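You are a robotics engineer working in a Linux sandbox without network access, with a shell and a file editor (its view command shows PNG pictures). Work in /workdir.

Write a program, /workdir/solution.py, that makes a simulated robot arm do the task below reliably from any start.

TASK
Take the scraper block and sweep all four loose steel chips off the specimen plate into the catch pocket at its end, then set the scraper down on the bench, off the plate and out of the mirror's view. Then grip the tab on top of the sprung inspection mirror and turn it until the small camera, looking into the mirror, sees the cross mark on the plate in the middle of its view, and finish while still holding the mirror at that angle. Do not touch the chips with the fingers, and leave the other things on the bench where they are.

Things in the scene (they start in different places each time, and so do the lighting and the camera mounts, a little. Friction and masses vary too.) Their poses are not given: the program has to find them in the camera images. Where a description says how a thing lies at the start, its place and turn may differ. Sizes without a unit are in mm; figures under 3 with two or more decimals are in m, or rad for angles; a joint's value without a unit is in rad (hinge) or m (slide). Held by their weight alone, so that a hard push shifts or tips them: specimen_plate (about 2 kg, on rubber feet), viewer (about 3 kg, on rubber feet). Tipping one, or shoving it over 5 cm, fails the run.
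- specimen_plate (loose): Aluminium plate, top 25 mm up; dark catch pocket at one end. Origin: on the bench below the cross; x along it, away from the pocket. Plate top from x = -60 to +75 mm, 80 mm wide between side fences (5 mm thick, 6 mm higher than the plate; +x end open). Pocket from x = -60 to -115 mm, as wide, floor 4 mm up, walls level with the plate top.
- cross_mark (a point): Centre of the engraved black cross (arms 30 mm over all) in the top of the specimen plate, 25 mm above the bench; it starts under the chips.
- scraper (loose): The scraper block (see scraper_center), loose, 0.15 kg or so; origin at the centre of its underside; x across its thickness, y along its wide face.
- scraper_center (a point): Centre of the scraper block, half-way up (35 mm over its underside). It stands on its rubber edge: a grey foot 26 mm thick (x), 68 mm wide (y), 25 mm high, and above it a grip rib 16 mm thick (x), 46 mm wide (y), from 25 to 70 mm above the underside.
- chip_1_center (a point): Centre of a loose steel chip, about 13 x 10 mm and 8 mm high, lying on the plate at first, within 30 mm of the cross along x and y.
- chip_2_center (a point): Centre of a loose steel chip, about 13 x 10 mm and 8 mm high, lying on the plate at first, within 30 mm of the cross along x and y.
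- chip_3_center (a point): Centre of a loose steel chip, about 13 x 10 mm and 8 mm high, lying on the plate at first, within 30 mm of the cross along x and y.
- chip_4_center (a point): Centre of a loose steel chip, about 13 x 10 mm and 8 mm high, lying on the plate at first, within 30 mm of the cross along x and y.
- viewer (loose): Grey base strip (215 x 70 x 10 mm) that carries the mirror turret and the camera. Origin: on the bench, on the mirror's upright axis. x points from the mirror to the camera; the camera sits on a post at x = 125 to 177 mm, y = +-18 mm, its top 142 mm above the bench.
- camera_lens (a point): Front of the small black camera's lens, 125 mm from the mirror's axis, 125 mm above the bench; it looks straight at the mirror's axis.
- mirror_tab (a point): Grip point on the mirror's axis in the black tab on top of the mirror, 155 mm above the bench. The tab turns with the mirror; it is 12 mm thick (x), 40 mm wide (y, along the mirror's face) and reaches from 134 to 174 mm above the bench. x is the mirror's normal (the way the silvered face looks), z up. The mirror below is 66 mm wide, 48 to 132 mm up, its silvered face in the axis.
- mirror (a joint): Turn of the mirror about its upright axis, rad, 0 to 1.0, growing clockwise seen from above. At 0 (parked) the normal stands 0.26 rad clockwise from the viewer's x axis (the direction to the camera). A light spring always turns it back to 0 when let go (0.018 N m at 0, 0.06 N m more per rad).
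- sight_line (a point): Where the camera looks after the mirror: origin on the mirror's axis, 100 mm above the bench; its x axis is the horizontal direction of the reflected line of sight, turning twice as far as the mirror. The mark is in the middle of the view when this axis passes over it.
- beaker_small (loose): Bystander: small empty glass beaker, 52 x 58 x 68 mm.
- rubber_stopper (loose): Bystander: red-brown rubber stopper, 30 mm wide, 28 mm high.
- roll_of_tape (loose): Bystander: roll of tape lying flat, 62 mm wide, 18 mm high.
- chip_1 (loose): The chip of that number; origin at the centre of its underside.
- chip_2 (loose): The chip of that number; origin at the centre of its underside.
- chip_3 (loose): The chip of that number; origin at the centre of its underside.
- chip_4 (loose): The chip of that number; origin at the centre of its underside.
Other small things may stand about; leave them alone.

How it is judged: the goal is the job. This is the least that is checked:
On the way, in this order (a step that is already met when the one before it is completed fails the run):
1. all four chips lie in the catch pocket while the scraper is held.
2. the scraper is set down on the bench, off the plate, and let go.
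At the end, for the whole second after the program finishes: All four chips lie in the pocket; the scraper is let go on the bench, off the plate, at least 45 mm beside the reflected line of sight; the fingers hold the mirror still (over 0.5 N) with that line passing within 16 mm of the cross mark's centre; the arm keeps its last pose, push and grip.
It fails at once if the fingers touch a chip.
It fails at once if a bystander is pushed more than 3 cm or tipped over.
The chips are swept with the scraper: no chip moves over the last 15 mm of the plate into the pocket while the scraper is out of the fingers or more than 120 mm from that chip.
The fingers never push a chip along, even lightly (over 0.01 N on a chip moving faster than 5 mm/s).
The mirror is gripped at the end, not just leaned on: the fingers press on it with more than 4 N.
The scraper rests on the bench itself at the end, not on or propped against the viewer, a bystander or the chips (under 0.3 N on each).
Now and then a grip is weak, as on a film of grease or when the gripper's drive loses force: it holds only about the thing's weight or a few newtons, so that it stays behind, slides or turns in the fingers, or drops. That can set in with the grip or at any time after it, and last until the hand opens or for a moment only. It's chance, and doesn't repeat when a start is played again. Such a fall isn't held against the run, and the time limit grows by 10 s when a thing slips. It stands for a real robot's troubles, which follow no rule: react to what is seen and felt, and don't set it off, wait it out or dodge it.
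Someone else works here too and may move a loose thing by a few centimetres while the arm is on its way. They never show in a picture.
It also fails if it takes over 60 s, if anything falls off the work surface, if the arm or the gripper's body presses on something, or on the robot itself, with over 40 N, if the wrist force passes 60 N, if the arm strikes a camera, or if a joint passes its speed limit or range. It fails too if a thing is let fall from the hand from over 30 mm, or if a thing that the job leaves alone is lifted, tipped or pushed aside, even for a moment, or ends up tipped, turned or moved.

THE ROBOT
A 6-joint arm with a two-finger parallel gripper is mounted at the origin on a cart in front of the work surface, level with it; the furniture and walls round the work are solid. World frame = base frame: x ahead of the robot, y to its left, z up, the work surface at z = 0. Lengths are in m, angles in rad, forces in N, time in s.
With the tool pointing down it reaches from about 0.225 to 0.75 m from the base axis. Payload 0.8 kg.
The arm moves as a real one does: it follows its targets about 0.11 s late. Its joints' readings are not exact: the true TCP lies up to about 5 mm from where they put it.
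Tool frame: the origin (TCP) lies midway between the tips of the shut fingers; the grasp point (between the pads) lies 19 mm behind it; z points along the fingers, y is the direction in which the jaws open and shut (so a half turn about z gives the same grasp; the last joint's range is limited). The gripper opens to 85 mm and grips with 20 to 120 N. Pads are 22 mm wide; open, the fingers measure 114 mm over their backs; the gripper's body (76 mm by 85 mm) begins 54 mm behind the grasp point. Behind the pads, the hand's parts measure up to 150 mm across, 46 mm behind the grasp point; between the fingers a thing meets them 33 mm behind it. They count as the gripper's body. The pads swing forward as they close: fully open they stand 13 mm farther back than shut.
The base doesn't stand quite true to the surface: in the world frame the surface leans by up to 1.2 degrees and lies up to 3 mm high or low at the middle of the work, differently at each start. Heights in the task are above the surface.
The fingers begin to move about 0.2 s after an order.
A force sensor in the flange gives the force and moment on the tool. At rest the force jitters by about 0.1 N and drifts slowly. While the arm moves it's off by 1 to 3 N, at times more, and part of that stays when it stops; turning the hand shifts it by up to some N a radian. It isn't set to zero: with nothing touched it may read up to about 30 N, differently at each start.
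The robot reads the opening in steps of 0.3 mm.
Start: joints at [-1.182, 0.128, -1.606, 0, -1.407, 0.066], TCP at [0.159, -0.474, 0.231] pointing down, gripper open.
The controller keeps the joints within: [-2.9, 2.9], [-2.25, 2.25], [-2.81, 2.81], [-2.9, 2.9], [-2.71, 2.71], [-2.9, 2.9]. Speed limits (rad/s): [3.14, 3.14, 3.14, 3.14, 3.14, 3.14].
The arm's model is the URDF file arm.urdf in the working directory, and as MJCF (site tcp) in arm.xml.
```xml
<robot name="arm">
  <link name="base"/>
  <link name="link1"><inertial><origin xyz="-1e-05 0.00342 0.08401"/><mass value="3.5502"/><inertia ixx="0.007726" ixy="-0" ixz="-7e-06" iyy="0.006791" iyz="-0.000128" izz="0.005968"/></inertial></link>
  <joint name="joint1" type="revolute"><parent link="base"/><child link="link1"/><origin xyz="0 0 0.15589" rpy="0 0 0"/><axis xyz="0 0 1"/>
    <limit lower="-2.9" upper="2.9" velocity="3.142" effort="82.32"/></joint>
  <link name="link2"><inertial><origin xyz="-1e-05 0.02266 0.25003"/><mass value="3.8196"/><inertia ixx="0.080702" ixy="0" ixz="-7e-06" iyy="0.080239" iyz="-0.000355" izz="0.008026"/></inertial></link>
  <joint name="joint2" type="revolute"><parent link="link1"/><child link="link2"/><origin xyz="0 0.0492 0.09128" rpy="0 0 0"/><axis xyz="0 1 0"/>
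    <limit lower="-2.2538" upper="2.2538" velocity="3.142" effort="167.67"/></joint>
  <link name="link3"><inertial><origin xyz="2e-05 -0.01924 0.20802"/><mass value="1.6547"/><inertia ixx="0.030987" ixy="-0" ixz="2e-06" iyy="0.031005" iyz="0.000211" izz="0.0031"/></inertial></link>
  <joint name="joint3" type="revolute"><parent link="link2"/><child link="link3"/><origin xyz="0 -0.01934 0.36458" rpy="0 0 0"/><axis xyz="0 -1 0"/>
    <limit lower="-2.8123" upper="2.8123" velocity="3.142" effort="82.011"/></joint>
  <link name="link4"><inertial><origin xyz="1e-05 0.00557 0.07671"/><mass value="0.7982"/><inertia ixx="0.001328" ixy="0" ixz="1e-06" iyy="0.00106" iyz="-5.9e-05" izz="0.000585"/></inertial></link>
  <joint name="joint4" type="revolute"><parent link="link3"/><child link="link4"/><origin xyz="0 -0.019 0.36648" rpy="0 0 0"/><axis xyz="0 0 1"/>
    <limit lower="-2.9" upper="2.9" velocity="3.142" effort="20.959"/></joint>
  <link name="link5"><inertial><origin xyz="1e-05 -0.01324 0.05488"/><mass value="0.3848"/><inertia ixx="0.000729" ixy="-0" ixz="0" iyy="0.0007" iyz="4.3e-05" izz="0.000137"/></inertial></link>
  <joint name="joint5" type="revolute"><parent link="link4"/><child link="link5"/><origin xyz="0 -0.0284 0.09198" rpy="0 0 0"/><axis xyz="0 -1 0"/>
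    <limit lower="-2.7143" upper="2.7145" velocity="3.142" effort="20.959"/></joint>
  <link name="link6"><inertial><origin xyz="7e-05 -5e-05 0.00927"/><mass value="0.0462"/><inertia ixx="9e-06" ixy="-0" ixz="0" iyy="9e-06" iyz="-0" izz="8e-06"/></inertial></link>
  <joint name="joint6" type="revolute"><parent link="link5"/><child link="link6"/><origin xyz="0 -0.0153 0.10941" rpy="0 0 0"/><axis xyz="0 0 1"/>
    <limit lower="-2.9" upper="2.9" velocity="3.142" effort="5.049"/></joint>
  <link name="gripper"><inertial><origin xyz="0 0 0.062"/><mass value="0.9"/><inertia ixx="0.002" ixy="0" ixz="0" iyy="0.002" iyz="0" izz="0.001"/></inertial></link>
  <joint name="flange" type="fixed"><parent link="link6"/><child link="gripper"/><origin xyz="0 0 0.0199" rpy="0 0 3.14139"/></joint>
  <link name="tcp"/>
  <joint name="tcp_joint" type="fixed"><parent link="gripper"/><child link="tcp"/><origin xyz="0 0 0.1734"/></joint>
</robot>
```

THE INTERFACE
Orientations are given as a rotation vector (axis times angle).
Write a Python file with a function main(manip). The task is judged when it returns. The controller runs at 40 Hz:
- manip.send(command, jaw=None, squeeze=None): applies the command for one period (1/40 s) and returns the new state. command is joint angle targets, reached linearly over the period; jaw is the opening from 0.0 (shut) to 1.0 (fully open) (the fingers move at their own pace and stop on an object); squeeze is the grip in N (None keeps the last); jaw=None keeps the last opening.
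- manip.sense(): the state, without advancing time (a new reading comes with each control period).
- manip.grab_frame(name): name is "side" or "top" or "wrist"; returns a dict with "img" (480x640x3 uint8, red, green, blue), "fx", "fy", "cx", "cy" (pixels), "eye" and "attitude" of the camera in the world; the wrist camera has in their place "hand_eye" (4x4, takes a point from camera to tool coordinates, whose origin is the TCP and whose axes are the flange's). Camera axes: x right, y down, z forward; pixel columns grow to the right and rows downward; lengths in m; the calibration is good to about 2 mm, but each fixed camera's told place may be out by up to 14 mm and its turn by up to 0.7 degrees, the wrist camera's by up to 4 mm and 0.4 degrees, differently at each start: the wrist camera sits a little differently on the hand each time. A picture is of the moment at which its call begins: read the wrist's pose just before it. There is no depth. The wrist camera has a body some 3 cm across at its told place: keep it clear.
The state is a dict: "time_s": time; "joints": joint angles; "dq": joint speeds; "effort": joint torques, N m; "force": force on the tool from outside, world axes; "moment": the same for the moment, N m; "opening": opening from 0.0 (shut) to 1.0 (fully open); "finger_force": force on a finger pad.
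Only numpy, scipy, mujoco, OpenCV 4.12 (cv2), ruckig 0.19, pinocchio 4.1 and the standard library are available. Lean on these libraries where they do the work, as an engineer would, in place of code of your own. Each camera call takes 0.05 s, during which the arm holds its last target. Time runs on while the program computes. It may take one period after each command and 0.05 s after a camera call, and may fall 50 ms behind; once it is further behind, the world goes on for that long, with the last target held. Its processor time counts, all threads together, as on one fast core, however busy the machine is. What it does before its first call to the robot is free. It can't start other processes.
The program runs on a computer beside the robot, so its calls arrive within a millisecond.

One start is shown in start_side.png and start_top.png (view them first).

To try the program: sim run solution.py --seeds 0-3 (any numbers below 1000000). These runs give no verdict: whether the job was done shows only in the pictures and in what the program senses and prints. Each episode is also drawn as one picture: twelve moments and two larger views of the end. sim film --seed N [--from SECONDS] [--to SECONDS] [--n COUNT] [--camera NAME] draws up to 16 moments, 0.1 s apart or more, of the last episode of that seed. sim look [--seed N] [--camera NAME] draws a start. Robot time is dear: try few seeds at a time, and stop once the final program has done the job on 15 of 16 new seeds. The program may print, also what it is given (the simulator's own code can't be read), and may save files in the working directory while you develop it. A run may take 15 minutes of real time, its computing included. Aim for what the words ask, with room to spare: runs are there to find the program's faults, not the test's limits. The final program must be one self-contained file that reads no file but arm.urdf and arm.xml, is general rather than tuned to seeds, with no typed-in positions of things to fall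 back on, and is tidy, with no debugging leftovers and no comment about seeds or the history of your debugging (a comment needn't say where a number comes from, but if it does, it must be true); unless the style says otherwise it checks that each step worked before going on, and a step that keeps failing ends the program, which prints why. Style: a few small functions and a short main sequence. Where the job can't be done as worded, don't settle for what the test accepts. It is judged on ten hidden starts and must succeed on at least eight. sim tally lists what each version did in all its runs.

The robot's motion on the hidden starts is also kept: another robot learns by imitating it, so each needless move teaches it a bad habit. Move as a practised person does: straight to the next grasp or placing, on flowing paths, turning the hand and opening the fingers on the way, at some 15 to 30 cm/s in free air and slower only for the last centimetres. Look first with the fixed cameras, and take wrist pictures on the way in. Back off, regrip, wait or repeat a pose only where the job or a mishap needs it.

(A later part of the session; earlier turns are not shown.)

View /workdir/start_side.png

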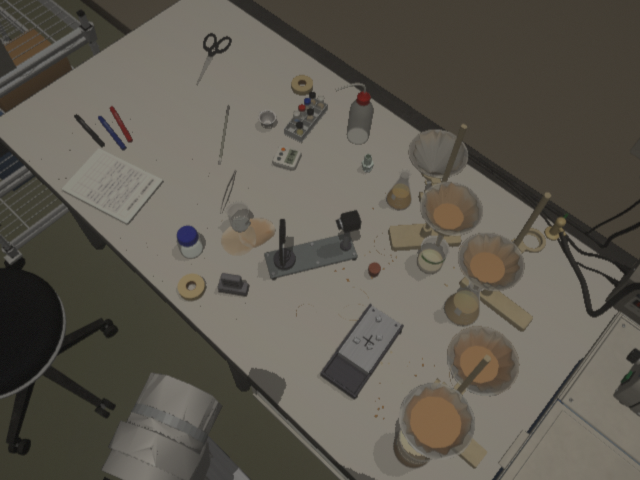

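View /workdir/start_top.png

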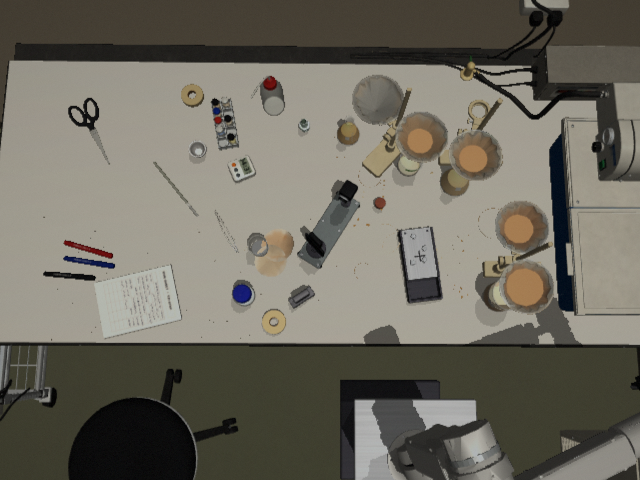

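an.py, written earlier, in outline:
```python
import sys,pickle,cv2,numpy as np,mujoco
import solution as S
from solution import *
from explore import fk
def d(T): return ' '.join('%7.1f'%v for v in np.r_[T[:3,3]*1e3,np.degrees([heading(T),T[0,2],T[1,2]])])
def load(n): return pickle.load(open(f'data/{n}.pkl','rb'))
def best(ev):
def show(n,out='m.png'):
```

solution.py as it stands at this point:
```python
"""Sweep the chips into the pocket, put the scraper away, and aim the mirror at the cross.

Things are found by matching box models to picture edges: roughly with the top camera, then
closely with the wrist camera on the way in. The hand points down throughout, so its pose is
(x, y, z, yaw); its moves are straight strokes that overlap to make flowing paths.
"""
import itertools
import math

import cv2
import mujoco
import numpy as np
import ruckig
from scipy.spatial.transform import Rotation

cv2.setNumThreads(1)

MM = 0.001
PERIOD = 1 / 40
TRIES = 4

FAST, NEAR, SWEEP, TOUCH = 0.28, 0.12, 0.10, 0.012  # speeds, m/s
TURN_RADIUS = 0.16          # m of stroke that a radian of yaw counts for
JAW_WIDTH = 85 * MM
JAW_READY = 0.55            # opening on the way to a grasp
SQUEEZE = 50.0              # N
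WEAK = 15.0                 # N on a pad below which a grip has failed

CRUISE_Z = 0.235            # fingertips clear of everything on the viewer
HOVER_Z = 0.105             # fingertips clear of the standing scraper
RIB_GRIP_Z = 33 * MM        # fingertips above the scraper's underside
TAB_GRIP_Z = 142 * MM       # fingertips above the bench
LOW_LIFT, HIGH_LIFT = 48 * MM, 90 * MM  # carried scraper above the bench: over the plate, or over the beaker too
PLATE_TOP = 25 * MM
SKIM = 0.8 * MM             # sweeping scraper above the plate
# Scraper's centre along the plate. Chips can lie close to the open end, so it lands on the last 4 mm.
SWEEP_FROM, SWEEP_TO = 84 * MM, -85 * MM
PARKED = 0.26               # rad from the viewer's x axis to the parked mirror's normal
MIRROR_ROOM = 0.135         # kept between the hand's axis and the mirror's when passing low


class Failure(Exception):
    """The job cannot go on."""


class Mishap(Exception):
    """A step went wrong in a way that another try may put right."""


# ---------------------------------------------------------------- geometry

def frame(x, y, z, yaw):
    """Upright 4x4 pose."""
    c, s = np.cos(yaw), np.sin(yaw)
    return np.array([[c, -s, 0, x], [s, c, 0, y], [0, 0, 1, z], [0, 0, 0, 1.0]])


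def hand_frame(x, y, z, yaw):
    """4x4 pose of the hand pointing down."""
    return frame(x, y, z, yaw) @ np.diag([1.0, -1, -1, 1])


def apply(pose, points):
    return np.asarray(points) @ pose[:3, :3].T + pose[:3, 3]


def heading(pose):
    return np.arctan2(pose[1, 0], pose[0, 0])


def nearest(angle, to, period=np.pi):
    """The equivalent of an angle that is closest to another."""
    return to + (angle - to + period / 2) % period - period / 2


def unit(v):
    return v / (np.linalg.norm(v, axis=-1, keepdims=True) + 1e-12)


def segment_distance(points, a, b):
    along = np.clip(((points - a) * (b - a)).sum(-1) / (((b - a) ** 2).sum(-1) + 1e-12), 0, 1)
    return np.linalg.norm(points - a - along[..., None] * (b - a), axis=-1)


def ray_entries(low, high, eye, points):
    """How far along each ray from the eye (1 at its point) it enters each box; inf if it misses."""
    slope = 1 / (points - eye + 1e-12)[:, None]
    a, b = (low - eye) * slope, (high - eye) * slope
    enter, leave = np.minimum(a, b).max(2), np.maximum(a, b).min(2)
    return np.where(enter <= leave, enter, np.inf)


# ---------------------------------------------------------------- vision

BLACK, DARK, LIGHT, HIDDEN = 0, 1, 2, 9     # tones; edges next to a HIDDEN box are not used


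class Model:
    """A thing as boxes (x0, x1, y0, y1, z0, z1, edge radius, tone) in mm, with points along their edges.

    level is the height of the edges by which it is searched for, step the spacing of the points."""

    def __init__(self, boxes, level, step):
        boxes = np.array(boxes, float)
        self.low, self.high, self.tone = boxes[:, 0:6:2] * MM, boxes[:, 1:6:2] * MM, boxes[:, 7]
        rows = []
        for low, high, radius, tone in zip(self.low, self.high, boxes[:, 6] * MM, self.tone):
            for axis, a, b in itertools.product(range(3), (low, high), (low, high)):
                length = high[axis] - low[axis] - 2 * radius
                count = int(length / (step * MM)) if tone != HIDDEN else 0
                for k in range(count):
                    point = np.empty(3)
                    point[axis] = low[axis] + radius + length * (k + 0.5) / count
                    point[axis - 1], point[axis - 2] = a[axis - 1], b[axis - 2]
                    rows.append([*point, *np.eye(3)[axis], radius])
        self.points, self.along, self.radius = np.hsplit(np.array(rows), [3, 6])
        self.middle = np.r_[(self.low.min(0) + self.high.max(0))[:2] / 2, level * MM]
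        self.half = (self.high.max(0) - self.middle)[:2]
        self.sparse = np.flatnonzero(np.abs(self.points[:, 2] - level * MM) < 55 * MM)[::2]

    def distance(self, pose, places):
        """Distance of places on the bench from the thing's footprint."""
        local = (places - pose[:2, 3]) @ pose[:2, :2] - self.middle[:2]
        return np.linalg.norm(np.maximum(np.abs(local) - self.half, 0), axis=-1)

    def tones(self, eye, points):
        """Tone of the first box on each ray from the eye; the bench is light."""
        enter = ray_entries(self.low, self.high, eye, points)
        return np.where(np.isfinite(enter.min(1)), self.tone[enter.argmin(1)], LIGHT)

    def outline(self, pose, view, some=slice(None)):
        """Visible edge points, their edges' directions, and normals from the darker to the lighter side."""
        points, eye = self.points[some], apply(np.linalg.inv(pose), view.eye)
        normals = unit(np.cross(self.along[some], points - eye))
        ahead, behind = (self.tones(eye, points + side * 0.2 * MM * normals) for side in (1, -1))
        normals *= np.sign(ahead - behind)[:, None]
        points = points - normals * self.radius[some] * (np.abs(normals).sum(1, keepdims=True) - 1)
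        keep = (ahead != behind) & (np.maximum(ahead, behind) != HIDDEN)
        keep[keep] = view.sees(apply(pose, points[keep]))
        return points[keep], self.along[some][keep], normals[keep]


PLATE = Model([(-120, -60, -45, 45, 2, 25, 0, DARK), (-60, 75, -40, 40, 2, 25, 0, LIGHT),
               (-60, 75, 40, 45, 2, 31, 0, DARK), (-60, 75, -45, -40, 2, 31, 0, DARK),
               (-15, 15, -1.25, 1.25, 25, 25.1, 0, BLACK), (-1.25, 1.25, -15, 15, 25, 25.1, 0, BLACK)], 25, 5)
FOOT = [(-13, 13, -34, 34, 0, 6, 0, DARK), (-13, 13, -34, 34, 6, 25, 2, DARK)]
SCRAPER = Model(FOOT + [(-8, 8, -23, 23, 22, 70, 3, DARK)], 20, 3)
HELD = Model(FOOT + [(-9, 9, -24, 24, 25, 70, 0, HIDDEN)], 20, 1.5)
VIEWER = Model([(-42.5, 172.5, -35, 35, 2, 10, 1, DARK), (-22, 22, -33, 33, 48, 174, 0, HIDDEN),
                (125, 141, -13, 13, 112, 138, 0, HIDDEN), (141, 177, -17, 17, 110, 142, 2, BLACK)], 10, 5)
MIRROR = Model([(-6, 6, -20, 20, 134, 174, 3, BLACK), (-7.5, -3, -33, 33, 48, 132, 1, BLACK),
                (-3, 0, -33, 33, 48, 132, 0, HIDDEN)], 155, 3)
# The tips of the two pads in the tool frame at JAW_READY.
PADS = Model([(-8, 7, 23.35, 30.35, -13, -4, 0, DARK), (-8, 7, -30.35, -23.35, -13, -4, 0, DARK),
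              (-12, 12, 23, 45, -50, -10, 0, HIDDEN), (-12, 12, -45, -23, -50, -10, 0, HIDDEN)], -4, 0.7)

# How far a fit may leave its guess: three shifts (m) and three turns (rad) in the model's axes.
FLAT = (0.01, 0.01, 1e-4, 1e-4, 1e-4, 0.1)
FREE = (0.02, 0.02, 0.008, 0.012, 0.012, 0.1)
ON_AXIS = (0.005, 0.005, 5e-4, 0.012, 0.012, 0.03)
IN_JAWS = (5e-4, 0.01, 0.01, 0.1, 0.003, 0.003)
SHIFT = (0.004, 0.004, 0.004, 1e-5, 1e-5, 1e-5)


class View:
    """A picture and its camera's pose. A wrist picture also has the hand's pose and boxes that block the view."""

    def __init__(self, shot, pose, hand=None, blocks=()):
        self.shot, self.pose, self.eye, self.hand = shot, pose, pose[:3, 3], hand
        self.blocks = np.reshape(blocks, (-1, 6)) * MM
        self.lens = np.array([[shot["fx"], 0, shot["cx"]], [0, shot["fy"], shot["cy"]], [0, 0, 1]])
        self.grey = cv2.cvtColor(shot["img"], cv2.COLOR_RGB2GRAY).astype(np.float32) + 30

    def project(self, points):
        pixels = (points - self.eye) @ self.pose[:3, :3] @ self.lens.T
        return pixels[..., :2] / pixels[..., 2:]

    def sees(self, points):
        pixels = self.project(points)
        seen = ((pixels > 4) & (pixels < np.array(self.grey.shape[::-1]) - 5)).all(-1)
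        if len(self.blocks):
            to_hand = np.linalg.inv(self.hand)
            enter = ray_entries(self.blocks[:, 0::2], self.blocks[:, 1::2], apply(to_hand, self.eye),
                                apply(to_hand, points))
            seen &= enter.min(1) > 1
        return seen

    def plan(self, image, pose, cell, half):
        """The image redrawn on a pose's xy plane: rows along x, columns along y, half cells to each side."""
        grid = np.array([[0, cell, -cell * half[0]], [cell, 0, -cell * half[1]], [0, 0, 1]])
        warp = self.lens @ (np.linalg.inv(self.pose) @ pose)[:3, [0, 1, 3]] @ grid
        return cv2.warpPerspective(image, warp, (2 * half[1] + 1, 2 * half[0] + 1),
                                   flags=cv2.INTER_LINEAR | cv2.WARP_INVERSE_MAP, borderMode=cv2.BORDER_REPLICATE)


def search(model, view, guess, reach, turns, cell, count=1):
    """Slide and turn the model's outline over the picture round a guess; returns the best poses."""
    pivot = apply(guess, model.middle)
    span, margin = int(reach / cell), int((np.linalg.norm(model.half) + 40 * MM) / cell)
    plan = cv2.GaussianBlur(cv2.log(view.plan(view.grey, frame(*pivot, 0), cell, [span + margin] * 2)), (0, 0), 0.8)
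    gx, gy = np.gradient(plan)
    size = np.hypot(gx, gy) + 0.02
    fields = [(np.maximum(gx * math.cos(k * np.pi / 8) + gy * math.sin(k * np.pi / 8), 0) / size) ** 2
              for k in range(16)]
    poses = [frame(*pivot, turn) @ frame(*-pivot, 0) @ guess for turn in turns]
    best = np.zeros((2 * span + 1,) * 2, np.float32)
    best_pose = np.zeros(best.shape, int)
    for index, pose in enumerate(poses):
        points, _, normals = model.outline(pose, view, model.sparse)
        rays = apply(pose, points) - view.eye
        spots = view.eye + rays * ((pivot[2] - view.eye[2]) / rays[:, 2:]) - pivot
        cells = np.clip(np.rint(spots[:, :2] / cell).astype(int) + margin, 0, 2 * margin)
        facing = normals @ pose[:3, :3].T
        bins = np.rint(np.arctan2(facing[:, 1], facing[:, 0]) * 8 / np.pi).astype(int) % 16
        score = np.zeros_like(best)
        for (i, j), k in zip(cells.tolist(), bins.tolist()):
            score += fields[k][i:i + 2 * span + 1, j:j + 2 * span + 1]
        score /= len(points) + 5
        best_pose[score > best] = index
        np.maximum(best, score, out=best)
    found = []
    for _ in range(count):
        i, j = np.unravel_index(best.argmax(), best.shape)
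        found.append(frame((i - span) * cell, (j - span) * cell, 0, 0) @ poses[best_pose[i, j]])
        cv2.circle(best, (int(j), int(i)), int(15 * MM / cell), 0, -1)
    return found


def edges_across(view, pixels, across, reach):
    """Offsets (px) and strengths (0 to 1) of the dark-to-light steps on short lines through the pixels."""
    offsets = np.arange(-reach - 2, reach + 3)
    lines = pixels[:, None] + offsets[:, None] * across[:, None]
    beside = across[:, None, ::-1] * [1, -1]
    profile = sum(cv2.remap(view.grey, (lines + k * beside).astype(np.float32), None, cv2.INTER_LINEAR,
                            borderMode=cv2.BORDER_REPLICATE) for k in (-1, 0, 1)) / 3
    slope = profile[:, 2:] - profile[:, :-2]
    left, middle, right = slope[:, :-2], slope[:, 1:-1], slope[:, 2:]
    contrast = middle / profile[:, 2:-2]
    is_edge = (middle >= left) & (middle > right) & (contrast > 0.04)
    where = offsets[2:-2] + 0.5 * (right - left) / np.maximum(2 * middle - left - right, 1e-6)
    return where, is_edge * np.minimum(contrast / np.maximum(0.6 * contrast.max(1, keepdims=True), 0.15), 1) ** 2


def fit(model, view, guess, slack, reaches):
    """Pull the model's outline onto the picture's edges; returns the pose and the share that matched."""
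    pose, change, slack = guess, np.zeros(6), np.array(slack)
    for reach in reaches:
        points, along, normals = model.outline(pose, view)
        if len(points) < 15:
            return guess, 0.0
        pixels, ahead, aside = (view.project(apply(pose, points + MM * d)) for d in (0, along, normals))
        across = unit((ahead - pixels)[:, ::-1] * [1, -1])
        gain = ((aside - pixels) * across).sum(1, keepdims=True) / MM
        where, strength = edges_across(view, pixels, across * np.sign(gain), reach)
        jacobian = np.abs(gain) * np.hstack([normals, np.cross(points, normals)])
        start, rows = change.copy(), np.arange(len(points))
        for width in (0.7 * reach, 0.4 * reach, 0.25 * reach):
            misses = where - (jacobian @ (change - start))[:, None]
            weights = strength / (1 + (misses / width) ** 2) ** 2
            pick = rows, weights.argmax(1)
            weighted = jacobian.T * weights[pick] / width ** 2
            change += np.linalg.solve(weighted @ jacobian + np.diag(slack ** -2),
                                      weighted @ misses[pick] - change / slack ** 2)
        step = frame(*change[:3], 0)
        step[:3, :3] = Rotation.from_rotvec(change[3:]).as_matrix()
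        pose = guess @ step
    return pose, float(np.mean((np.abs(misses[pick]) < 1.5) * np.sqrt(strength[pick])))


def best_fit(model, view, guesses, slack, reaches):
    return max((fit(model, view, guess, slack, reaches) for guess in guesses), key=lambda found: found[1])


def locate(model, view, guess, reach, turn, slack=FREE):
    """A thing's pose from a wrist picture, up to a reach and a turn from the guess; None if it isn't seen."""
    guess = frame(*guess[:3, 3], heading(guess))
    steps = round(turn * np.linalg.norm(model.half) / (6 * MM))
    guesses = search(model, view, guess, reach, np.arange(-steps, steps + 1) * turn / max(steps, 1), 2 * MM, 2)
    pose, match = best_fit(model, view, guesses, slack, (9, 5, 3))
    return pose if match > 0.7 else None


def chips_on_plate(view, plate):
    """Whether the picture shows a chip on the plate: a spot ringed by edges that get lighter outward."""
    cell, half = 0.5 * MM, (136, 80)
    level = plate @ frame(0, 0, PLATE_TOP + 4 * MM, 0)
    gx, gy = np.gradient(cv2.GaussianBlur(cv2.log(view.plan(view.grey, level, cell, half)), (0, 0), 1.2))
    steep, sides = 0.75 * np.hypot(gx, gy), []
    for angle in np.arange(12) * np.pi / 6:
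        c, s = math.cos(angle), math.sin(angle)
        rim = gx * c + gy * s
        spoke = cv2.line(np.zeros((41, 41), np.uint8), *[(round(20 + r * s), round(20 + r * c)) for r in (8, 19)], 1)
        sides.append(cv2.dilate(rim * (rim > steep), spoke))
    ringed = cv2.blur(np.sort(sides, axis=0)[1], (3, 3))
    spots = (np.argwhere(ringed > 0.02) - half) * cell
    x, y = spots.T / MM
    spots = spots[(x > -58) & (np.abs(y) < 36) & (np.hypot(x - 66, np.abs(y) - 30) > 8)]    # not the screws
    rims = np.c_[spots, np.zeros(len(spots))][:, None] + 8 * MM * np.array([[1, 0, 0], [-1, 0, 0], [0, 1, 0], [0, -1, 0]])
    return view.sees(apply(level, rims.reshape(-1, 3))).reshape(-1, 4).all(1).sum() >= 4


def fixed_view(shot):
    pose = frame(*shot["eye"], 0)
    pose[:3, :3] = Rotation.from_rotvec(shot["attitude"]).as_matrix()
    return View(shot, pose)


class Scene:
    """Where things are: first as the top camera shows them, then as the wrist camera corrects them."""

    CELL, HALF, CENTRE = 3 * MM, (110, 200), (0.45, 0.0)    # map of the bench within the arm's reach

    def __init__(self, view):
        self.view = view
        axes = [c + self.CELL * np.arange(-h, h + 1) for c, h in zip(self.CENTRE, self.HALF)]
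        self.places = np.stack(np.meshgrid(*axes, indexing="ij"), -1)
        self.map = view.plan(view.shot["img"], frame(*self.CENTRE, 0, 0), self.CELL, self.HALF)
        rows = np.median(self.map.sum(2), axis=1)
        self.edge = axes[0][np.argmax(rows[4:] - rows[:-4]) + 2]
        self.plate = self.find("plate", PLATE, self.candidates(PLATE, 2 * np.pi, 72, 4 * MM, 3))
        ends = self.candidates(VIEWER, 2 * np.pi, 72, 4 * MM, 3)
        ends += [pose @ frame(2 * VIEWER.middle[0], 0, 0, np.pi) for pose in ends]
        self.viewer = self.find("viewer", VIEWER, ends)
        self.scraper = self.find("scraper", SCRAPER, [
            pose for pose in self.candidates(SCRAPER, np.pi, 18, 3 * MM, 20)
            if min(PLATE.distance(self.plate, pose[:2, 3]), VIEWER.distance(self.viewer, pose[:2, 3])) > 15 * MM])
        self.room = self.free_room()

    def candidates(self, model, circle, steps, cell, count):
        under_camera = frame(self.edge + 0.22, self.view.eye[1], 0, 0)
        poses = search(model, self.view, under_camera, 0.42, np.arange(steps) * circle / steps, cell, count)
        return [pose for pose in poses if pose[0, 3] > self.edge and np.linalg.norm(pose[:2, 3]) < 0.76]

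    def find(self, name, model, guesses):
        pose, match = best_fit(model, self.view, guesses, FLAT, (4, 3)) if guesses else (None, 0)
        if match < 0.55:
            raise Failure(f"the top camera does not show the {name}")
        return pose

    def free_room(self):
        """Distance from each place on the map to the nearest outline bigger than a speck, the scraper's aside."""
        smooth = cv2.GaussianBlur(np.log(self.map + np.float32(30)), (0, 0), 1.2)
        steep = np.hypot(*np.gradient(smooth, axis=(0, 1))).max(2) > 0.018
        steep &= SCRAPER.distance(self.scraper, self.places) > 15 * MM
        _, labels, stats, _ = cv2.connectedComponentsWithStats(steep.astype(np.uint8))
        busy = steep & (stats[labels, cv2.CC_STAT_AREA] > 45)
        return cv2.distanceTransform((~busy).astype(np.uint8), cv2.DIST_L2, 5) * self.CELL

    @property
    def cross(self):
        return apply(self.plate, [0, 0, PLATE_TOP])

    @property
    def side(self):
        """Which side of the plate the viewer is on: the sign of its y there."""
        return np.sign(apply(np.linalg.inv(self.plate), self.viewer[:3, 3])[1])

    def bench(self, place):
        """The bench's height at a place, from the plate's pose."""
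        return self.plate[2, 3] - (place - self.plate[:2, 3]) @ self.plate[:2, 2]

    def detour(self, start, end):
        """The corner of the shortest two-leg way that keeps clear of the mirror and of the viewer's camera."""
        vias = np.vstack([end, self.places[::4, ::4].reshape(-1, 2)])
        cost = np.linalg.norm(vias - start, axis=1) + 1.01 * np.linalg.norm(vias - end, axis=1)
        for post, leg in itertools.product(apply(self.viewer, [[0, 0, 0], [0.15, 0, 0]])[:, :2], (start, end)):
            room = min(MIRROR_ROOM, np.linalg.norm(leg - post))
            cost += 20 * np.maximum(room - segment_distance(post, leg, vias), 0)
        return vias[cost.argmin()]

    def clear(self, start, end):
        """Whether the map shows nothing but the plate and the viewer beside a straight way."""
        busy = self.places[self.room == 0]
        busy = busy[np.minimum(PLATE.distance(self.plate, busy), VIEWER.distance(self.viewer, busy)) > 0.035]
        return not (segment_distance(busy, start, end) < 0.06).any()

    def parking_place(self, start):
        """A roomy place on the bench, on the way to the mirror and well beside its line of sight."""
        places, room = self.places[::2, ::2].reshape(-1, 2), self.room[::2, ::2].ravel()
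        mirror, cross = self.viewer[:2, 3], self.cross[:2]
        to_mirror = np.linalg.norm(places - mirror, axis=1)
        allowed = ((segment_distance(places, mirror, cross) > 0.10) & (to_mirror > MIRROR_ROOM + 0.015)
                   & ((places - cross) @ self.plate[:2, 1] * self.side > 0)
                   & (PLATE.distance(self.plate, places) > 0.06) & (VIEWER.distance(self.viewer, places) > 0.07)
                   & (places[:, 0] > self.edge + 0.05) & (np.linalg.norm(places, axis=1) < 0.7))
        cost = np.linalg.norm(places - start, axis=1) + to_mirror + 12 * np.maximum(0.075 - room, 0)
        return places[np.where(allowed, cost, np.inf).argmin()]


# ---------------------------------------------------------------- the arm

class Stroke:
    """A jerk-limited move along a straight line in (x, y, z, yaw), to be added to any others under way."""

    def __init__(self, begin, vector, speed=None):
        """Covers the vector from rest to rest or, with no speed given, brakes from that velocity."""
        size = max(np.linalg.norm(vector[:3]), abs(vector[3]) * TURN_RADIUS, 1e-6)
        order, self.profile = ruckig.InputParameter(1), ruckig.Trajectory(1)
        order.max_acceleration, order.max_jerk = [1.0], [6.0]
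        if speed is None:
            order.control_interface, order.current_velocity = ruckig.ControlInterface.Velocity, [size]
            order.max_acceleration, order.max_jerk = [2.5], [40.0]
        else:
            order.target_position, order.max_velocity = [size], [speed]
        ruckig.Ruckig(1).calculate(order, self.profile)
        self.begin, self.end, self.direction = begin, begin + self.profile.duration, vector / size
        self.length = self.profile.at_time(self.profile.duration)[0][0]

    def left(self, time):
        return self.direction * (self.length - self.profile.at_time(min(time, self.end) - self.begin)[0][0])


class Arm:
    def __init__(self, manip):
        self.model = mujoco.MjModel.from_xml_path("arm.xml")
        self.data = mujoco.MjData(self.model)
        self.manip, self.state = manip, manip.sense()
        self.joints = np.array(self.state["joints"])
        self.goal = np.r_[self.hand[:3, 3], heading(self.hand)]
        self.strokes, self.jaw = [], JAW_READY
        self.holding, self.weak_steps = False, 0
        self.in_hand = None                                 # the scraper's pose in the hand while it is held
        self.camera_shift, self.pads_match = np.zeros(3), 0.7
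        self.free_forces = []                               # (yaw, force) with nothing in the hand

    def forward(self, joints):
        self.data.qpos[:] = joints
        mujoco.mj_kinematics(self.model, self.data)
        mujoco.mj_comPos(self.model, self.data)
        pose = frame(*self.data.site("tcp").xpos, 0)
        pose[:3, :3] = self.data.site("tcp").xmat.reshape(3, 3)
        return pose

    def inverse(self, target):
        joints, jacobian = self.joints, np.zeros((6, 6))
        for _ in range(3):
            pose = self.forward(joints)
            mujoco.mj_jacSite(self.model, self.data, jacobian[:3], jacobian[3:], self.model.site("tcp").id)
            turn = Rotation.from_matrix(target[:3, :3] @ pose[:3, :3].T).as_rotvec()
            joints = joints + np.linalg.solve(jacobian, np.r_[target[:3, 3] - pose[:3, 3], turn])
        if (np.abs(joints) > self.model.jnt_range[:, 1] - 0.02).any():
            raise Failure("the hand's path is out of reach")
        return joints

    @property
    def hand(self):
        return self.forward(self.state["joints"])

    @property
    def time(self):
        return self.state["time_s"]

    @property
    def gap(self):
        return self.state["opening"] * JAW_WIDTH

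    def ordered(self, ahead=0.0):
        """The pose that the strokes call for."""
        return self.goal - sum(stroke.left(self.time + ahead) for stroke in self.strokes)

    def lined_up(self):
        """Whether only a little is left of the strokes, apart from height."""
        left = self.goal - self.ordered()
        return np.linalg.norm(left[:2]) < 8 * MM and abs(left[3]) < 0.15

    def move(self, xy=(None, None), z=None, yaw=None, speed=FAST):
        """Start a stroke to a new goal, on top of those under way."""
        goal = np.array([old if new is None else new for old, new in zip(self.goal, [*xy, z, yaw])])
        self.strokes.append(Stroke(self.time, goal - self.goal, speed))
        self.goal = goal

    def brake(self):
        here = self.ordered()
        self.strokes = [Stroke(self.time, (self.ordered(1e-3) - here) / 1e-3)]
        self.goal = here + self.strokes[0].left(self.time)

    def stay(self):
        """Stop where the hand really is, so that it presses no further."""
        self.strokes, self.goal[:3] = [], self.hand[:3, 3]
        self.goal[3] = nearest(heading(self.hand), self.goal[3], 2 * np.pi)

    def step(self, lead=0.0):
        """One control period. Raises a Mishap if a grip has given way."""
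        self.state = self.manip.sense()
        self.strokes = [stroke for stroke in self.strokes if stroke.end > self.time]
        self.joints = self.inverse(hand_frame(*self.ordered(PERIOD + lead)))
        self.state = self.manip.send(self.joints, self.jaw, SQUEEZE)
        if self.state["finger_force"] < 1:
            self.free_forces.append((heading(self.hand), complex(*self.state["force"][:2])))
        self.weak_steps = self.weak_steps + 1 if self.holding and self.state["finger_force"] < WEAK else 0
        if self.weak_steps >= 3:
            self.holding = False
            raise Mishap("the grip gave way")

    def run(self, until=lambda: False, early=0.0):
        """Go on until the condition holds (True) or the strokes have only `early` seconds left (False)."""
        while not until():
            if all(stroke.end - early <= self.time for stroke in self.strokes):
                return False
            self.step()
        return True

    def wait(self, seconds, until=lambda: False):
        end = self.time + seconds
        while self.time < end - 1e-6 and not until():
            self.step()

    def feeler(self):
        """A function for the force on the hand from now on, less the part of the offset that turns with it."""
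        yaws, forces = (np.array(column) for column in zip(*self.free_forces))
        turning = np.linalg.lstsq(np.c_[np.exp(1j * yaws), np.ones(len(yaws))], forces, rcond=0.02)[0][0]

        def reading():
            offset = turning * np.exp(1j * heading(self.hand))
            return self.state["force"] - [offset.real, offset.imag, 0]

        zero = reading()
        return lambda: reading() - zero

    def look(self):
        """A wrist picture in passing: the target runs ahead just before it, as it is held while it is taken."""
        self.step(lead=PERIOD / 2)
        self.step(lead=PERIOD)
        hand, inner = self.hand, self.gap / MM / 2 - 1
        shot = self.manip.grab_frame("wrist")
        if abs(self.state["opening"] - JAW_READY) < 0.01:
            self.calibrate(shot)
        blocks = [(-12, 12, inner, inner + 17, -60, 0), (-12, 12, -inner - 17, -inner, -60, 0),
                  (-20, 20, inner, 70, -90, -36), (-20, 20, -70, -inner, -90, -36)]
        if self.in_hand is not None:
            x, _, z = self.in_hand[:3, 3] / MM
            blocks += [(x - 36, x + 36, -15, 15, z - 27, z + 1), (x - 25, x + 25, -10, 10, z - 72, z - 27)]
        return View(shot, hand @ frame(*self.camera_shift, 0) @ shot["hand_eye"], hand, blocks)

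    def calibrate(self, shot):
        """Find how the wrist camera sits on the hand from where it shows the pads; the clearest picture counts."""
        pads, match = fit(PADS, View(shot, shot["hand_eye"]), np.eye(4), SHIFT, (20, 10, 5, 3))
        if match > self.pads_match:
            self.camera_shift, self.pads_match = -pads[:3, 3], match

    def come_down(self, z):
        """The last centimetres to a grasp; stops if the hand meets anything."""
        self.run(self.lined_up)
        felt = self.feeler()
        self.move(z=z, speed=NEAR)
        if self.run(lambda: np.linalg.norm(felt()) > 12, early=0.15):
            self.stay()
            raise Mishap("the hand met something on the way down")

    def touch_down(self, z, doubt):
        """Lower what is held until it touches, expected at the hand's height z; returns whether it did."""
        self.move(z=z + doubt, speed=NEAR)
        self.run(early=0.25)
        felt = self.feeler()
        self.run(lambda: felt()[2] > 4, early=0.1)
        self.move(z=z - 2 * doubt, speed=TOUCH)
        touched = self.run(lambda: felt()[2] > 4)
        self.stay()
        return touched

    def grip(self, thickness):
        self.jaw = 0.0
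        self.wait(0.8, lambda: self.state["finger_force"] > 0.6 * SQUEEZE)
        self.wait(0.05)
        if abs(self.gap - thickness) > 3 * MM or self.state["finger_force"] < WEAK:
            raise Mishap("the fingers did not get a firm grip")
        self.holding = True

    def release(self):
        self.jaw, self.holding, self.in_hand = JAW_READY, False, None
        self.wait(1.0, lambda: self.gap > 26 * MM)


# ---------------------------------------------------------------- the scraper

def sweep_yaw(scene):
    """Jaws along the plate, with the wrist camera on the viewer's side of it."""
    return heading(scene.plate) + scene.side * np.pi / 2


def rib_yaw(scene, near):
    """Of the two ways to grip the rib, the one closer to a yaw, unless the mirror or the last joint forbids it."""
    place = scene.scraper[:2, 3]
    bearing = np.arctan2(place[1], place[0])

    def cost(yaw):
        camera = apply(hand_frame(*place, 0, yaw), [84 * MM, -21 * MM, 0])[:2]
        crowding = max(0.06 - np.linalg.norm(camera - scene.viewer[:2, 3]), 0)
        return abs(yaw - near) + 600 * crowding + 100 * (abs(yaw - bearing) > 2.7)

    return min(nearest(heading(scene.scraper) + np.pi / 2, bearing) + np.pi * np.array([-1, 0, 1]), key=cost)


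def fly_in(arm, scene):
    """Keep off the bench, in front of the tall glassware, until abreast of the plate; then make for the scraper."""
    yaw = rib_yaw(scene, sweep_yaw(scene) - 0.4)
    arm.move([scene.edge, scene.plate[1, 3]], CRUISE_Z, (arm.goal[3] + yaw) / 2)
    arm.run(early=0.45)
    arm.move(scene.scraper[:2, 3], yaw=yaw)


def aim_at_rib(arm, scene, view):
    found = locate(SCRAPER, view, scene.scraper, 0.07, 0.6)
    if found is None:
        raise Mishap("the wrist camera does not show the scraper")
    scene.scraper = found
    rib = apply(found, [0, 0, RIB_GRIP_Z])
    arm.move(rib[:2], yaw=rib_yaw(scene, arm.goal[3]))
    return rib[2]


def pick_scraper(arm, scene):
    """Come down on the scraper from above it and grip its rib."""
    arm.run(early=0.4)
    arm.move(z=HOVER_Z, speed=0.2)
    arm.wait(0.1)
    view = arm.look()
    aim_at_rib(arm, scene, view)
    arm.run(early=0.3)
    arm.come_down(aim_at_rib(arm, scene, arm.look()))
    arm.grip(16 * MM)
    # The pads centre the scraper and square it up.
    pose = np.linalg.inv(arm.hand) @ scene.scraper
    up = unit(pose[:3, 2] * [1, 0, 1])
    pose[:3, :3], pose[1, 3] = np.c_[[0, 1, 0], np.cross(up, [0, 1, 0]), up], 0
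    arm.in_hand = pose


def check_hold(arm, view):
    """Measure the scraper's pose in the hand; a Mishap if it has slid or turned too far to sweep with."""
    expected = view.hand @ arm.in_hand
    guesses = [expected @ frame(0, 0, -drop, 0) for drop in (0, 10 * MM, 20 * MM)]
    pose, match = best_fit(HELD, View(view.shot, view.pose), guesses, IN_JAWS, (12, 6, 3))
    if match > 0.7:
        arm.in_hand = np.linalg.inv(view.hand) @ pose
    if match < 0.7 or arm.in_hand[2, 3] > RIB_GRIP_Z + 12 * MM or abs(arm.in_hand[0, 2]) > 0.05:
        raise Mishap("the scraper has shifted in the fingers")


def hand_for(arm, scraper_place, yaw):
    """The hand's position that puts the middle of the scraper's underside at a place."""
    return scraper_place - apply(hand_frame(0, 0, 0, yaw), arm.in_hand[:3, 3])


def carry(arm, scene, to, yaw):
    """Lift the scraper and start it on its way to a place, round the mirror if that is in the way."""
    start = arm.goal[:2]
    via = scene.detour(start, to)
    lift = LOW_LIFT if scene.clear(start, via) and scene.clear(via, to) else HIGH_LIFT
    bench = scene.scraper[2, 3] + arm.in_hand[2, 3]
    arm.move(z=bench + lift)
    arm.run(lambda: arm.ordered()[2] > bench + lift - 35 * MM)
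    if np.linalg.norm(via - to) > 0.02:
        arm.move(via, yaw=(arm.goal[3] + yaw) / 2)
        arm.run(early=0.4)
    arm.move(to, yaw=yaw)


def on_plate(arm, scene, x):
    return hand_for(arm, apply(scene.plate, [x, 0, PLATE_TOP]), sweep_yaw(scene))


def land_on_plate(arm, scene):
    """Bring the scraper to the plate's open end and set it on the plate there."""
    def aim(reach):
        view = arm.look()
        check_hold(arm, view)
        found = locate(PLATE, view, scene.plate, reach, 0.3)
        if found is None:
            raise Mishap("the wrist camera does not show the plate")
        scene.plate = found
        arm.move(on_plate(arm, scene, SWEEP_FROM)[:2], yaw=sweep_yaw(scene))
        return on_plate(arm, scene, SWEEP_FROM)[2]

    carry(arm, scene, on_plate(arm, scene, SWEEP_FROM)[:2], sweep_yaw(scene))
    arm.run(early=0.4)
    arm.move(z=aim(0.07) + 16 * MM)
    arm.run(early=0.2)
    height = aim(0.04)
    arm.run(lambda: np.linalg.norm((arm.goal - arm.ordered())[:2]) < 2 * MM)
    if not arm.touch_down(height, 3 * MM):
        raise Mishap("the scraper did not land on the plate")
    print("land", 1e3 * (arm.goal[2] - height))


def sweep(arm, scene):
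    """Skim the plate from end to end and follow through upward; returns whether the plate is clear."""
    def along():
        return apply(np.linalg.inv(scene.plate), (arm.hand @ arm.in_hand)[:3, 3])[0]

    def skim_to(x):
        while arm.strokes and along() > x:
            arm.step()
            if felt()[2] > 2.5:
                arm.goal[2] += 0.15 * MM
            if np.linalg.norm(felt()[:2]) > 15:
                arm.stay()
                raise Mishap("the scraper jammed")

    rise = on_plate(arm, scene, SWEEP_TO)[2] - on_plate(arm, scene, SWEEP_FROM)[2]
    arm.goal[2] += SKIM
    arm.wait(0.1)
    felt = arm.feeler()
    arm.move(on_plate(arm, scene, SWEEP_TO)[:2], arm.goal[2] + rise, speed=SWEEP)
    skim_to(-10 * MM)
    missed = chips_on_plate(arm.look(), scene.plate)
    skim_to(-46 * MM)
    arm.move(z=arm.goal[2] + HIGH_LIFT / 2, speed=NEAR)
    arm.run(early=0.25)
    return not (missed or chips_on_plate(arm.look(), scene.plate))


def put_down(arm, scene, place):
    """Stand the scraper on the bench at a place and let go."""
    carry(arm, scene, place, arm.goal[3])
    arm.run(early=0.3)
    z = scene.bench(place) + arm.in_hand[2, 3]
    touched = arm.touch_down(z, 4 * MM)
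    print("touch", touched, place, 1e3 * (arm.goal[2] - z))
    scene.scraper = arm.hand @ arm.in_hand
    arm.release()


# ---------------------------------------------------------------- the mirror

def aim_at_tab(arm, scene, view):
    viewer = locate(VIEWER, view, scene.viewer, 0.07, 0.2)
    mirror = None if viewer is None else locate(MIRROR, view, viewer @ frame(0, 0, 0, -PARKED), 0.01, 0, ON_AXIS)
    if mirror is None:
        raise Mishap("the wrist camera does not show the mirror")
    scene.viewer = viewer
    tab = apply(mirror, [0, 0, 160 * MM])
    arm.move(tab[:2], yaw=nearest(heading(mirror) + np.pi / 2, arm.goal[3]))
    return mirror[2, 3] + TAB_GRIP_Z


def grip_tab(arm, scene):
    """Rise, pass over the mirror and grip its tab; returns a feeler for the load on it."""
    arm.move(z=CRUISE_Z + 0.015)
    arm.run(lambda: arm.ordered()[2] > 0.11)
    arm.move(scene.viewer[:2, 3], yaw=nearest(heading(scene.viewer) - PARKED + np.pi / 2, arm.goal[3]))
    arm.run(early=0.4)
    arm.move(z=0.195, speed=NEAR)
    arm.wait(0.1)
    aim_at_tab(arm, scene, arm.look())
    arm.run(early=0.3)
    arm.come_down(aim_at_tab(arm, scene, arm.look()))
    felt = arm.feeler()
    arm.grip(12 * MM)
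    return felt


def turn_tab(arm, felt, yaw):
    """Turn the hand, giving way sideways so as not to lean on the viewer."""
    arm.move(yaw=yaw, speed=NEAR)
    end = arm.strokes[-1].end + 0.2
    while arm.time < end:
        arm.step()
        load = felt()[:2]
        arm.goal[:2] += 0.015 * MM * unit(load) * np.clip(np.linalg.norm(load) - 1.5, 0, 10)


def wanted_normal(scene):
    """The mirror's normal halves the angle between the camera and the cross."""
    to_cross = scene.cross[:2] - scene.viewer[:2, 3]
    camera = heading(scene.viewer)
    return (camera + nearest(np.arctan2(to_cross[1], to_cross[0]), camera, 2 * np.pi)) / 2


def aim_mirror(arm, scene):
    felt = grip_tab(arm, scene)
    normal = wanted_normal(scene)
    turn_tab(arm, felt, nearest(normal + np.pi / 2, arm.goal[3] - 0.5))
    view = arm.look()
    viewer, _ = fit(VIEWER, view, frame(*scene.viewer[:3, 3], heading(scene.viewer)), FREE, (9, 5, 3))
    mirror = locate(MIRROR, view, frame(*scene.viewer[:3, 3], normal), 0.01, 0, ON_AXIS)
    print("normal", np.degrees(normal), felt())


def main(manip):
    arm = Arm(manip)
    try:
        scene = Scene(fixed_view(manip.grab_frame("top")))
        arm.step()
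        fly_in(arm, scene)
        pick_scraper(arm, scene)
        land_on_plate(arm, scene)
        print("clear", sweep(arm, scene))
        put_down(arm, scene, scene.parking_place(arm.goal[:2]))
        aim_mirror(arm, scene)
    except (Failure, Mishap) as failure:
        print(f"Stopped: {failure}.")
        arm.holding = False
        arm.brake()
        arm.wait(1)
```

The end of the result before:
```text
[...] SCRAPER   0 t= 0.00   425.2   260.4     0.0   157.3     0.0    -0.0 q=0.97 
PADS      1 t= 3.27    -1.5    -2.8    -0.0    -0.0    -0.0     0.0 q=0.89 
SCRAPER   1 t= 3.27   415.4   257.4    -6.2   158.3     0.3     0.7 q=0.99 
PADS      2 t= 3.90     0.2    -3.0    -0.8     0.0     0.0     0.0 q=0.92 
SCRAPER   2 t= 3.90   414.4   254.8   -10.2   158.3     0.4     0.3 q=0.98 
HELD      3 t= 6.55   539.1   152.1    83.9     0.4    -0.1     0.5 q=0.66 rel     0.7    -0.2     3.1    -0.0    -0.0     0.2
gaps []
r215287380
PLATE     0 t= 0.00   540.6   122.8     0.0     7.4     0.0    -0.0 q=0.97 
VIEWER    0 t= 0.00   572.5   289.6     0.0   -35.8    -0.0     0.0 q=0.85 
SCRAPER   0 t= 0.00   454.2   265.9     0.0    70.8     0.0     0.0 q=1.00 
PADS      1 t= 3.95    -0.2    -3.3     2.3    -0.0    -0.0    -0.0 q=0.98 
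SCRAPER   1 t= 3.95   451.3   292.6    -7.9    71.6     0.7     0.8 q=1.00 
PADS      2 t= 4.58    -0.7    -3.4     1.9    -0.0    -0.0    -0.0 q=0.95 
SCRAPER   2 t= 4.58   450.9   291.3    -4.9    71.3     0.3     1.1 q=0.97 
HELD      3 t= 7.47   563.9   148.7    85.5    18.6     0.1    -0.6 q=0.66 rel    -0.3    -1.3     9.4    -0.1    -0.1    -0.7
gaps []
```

```bash
cd /workdir; cat > padv.py <<'E'
from an import *
ims=[]
for n,k in(('r215270695',1),('r215270695',2),('r215287964',1),('r215287964',2)):
    log,fr,ev=load(n);v=View(fr[k],fr[k]['hand_eye']);T,q=fit(PADS,v,np.eye(4),SHIFT,(20,10,5,3));print(d(T),q)
    im=cv2.resize((255*(fr[k]['img']/200.).clip(0,1)**.6).astype(np.uint8),None,fx=5,fy=5,interpolation=cv2.INTER_CUBIC)
    for p in v.project(apply(T,PADS.outline(T,v)[0])): cv2.circle(im,tuple(np.rint(p*5+2).astype(int).tolist()),1,(0,255,0),-1)
    ims.append(im[1600:2050,1150:2650])
cv2.imwrite('m.png',np.vstack(ims)[...,::-1])
E
python3 padv.py
```

View /workdir/m.png

```text
   -3.3    -4.0    -1.2     0.0     0.0     0.0 0.8672768473625183
   -0.4    -4.0    -1.0     0.0     0.0     0.0 0.8666666746139526
   -1.5    -2.8    -0.0    -0.0    -0.0     0.0 0.8931496739387512
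    0.2    -3.0    -0.8     0.0     0.0     0.0 0.920379102230072
```

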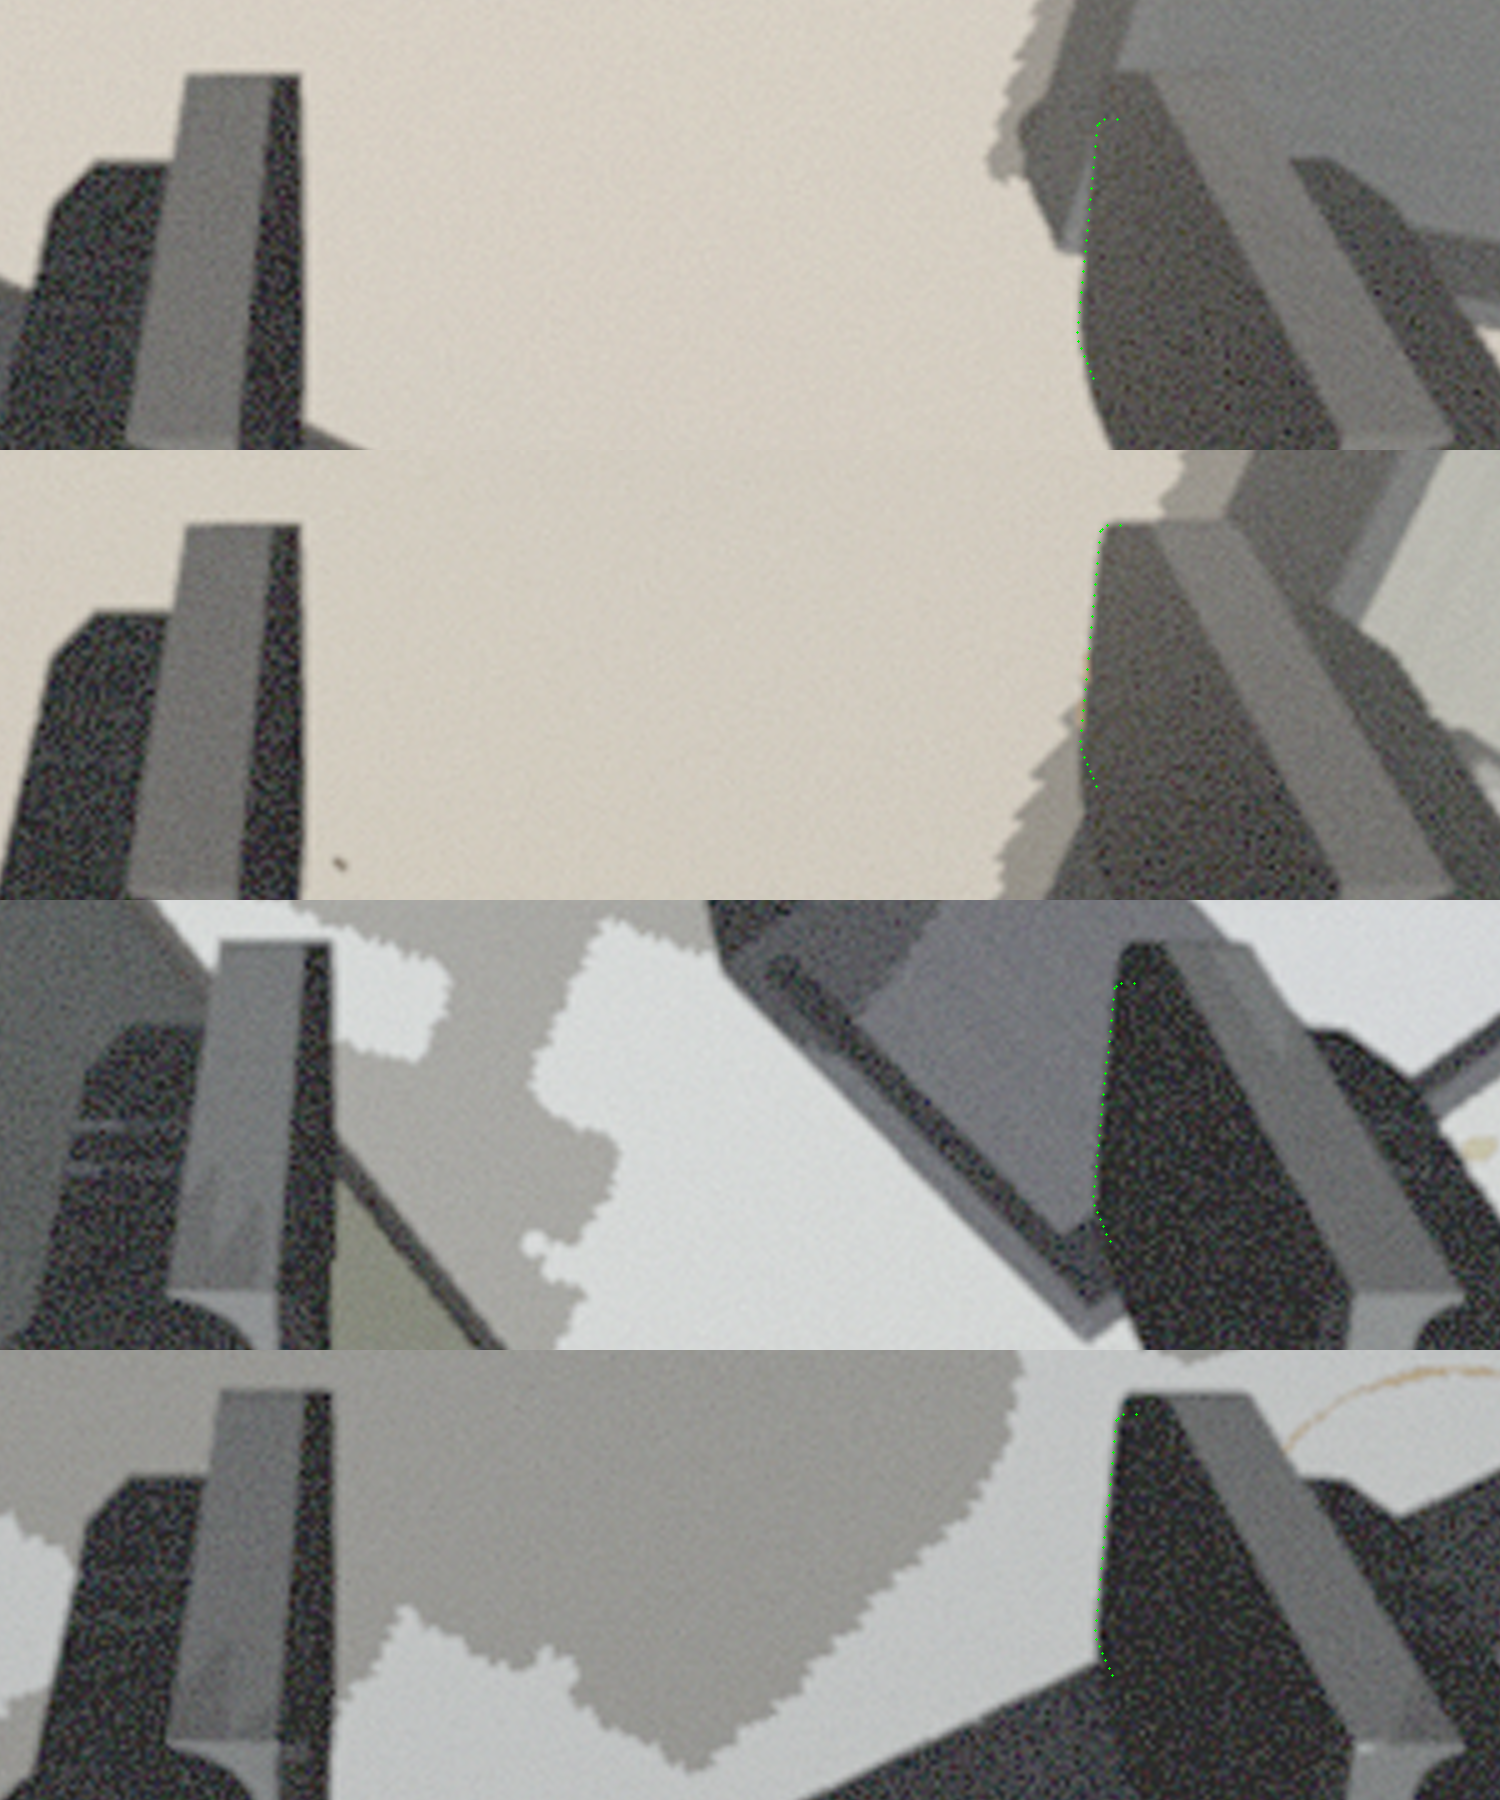

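```bash
cd /workdir; python3 - <<'E'
s=open('solution.py').read()
def rep(a,b):
    global s
    assert a in s,a
    s=s.replace(a,b)
rep('''    level is the height of the edges by which it is searched for, step the spacing of the points."""

    def __init__(self, boxes, level, step):''','''    level is the height of the edges by which it is searched for, step the spacing of the points,
    and use picks the points (in mm) at which the boxes are true to the thing."""

    def __init__(self, boxes, level, step, use=lambda x, y, z: True):''')
rep("                    rows.append([*point","                    if use(*point / MM):\n                        rows.append([*point")
a=s.index("PADS = Model");b=s.index("\n# How far a fit")
s=s[:a]+'''PADS = Model([(-7, 7, 23.35, 30.35, -7, -3, 0, DARK), (-7, 7, -30.35, -23.35, -7, -3, 0, DARK)], -3, 0.5,
             use=lambda x, y, z: z > -3.1 and abs(y) < 29.5 and x > -3)
'''+s[b:]
rep("View(view.shot, view.pose), guesses","View(view.shot, view.pose, view.hand, finger_blocks(arm.gap)), guesses")
rep('''        hand, inner = self.hand, self.gap / MM / 2 - 1
''','''        hand, blocks = self.hand, finger_blocks(self.gap)
''')
rep('''        blocks = [(-12, 12, inner, inner + 17, -60, 0), (-12, 12, -inner - 17, -inner, -60, 0),
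                  (-20, 20, inner, 70, -90, -36), (-20, 20, -70, -inner, -90, -36)]
''','')
rep('''class View:''','''def finger_blocks(gap):
    """Boxes (mm, tool frame) round the fingers and their knuckles."""
    inner = gap / MM / 2 - 1
    return [(-12, 12, inner, inner + 17, -60, 0), (-12, 12, -inner - 17, -inner, -60, 0),
            (-20, 20, inner, 70, -90, -36), (-20, 20, -70, -inner, -90, -36)]


class View:''')
open('solution.py','w').write(s)
E
cat > pad2.py <<'E'
from an import *
import glob
out={}
for f in sorted(glob.glob('data/r*.pkl')):
    log,fr,ev=load(f[5:-4]);r=[]
    for x in fr:
        if x['name']=='wrist' and abs(x['s']['opening']-.55)<.01:
            T,q=fit(PADS,View(x,x['hand_eye']),np.eye(4),SHIFT,(20,10,5,3));r.append([*T[:3,3]*1e3,q])
    if r: print(f,' | '.join('%5.1f %5.1f %5.1f %.2f'%tuple(a) for a in r));out[tuple(fr[0]['eye'])]=max(r,key=lambda a:a[3])
a=np.array(list(out.values()));print(len(a),a.mean(0),a.std(0),a.min(0),a.max(0))
E
python3 pad2.py
```

```text
data/r214883481.pkl  -0.6  -0.1  -2.6 1.00 |  -0.7  -0.1  -2.6 1.00 |  -0.7  -0.1  -2.6 0.95 |  -0.7  -0.1  -2.7 1.00
data/r214937423.pkl  -0.1  -4.0  -2.2 0.96
data/r214956448.pkl   1.8  -1.2  -3.2 1.00 |   1.8  -1.2  -3.2 1.00 |   1.8  -1.2  -3.2 1.00 |   1.7  -1.2  -3.1 0.95
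data/r214960469.pkl   2.1  -1.2   1.8 0.88 |   2.1  -1.3   1.7 1.00 |   2.1  -1.3   1.7 0.99 |   2.1  -1.3   1.6 0.94
data/r214963941.pkl  -1.5  -0.7  -1.2 0.95 |  -1.5  -0.7  -1.3 1.00 |   0.7  -0.4  -0.3 0.74 |  -1.4  -0.7  -1.4 1.00
data/r214969685.pkl   4.2  -0.4   0.1 0.99 |   4.2  -0.4   0.1 1.00 |   4.2  -0.4   0.1 1.00 |   4.2  -0.4   0.1 1.00
data/r214986223.pkl   1.5  -0.1  -4.3 0.88 |   1.5  -0.1  -4.4 1.00 |   1.5  -0.1  -4.4 0.97 |   1.5  -0.2  -4.4 1.00
data/r215270695.pkl  -0.0  -4.0  -2.4 0.85 |  -0.1  -4.0  -2.2 1.00
data/r215271112.pkl   2.1  -1.2   1.8 0.87 |   2.1  -1.3   1.7 1.00
data/r215271665.pkl   1.5  -0.1  -4.2 0.88 |   1.5  -0.1  -4.4 1.00
data/r215286905.pkl  -0.9  -2.9  -2.3 0.80 |  -0.9  -2.8  -2.3 0.87 |  -0.9  -2.8  -2.2 0.97 |  -0.8  -2.9  -2.5 1.00
data/r215287380.pkl   0.1  -3.7  -0.0 0.74 |   5.0  -3.7  -0.3 1.00
data/r215287964.pkl   0.4  -2.3   0.7 0.97 |   0.4  -2.3   0.8 1.00
10 [ 1.2  -1.68 -1.41  1.  ] [2.03 1.39 1.83 0.  ] [-1.48 -4.04 -4.44  1.  ] [ 5.   -0.09  1.66  1.  ]
```

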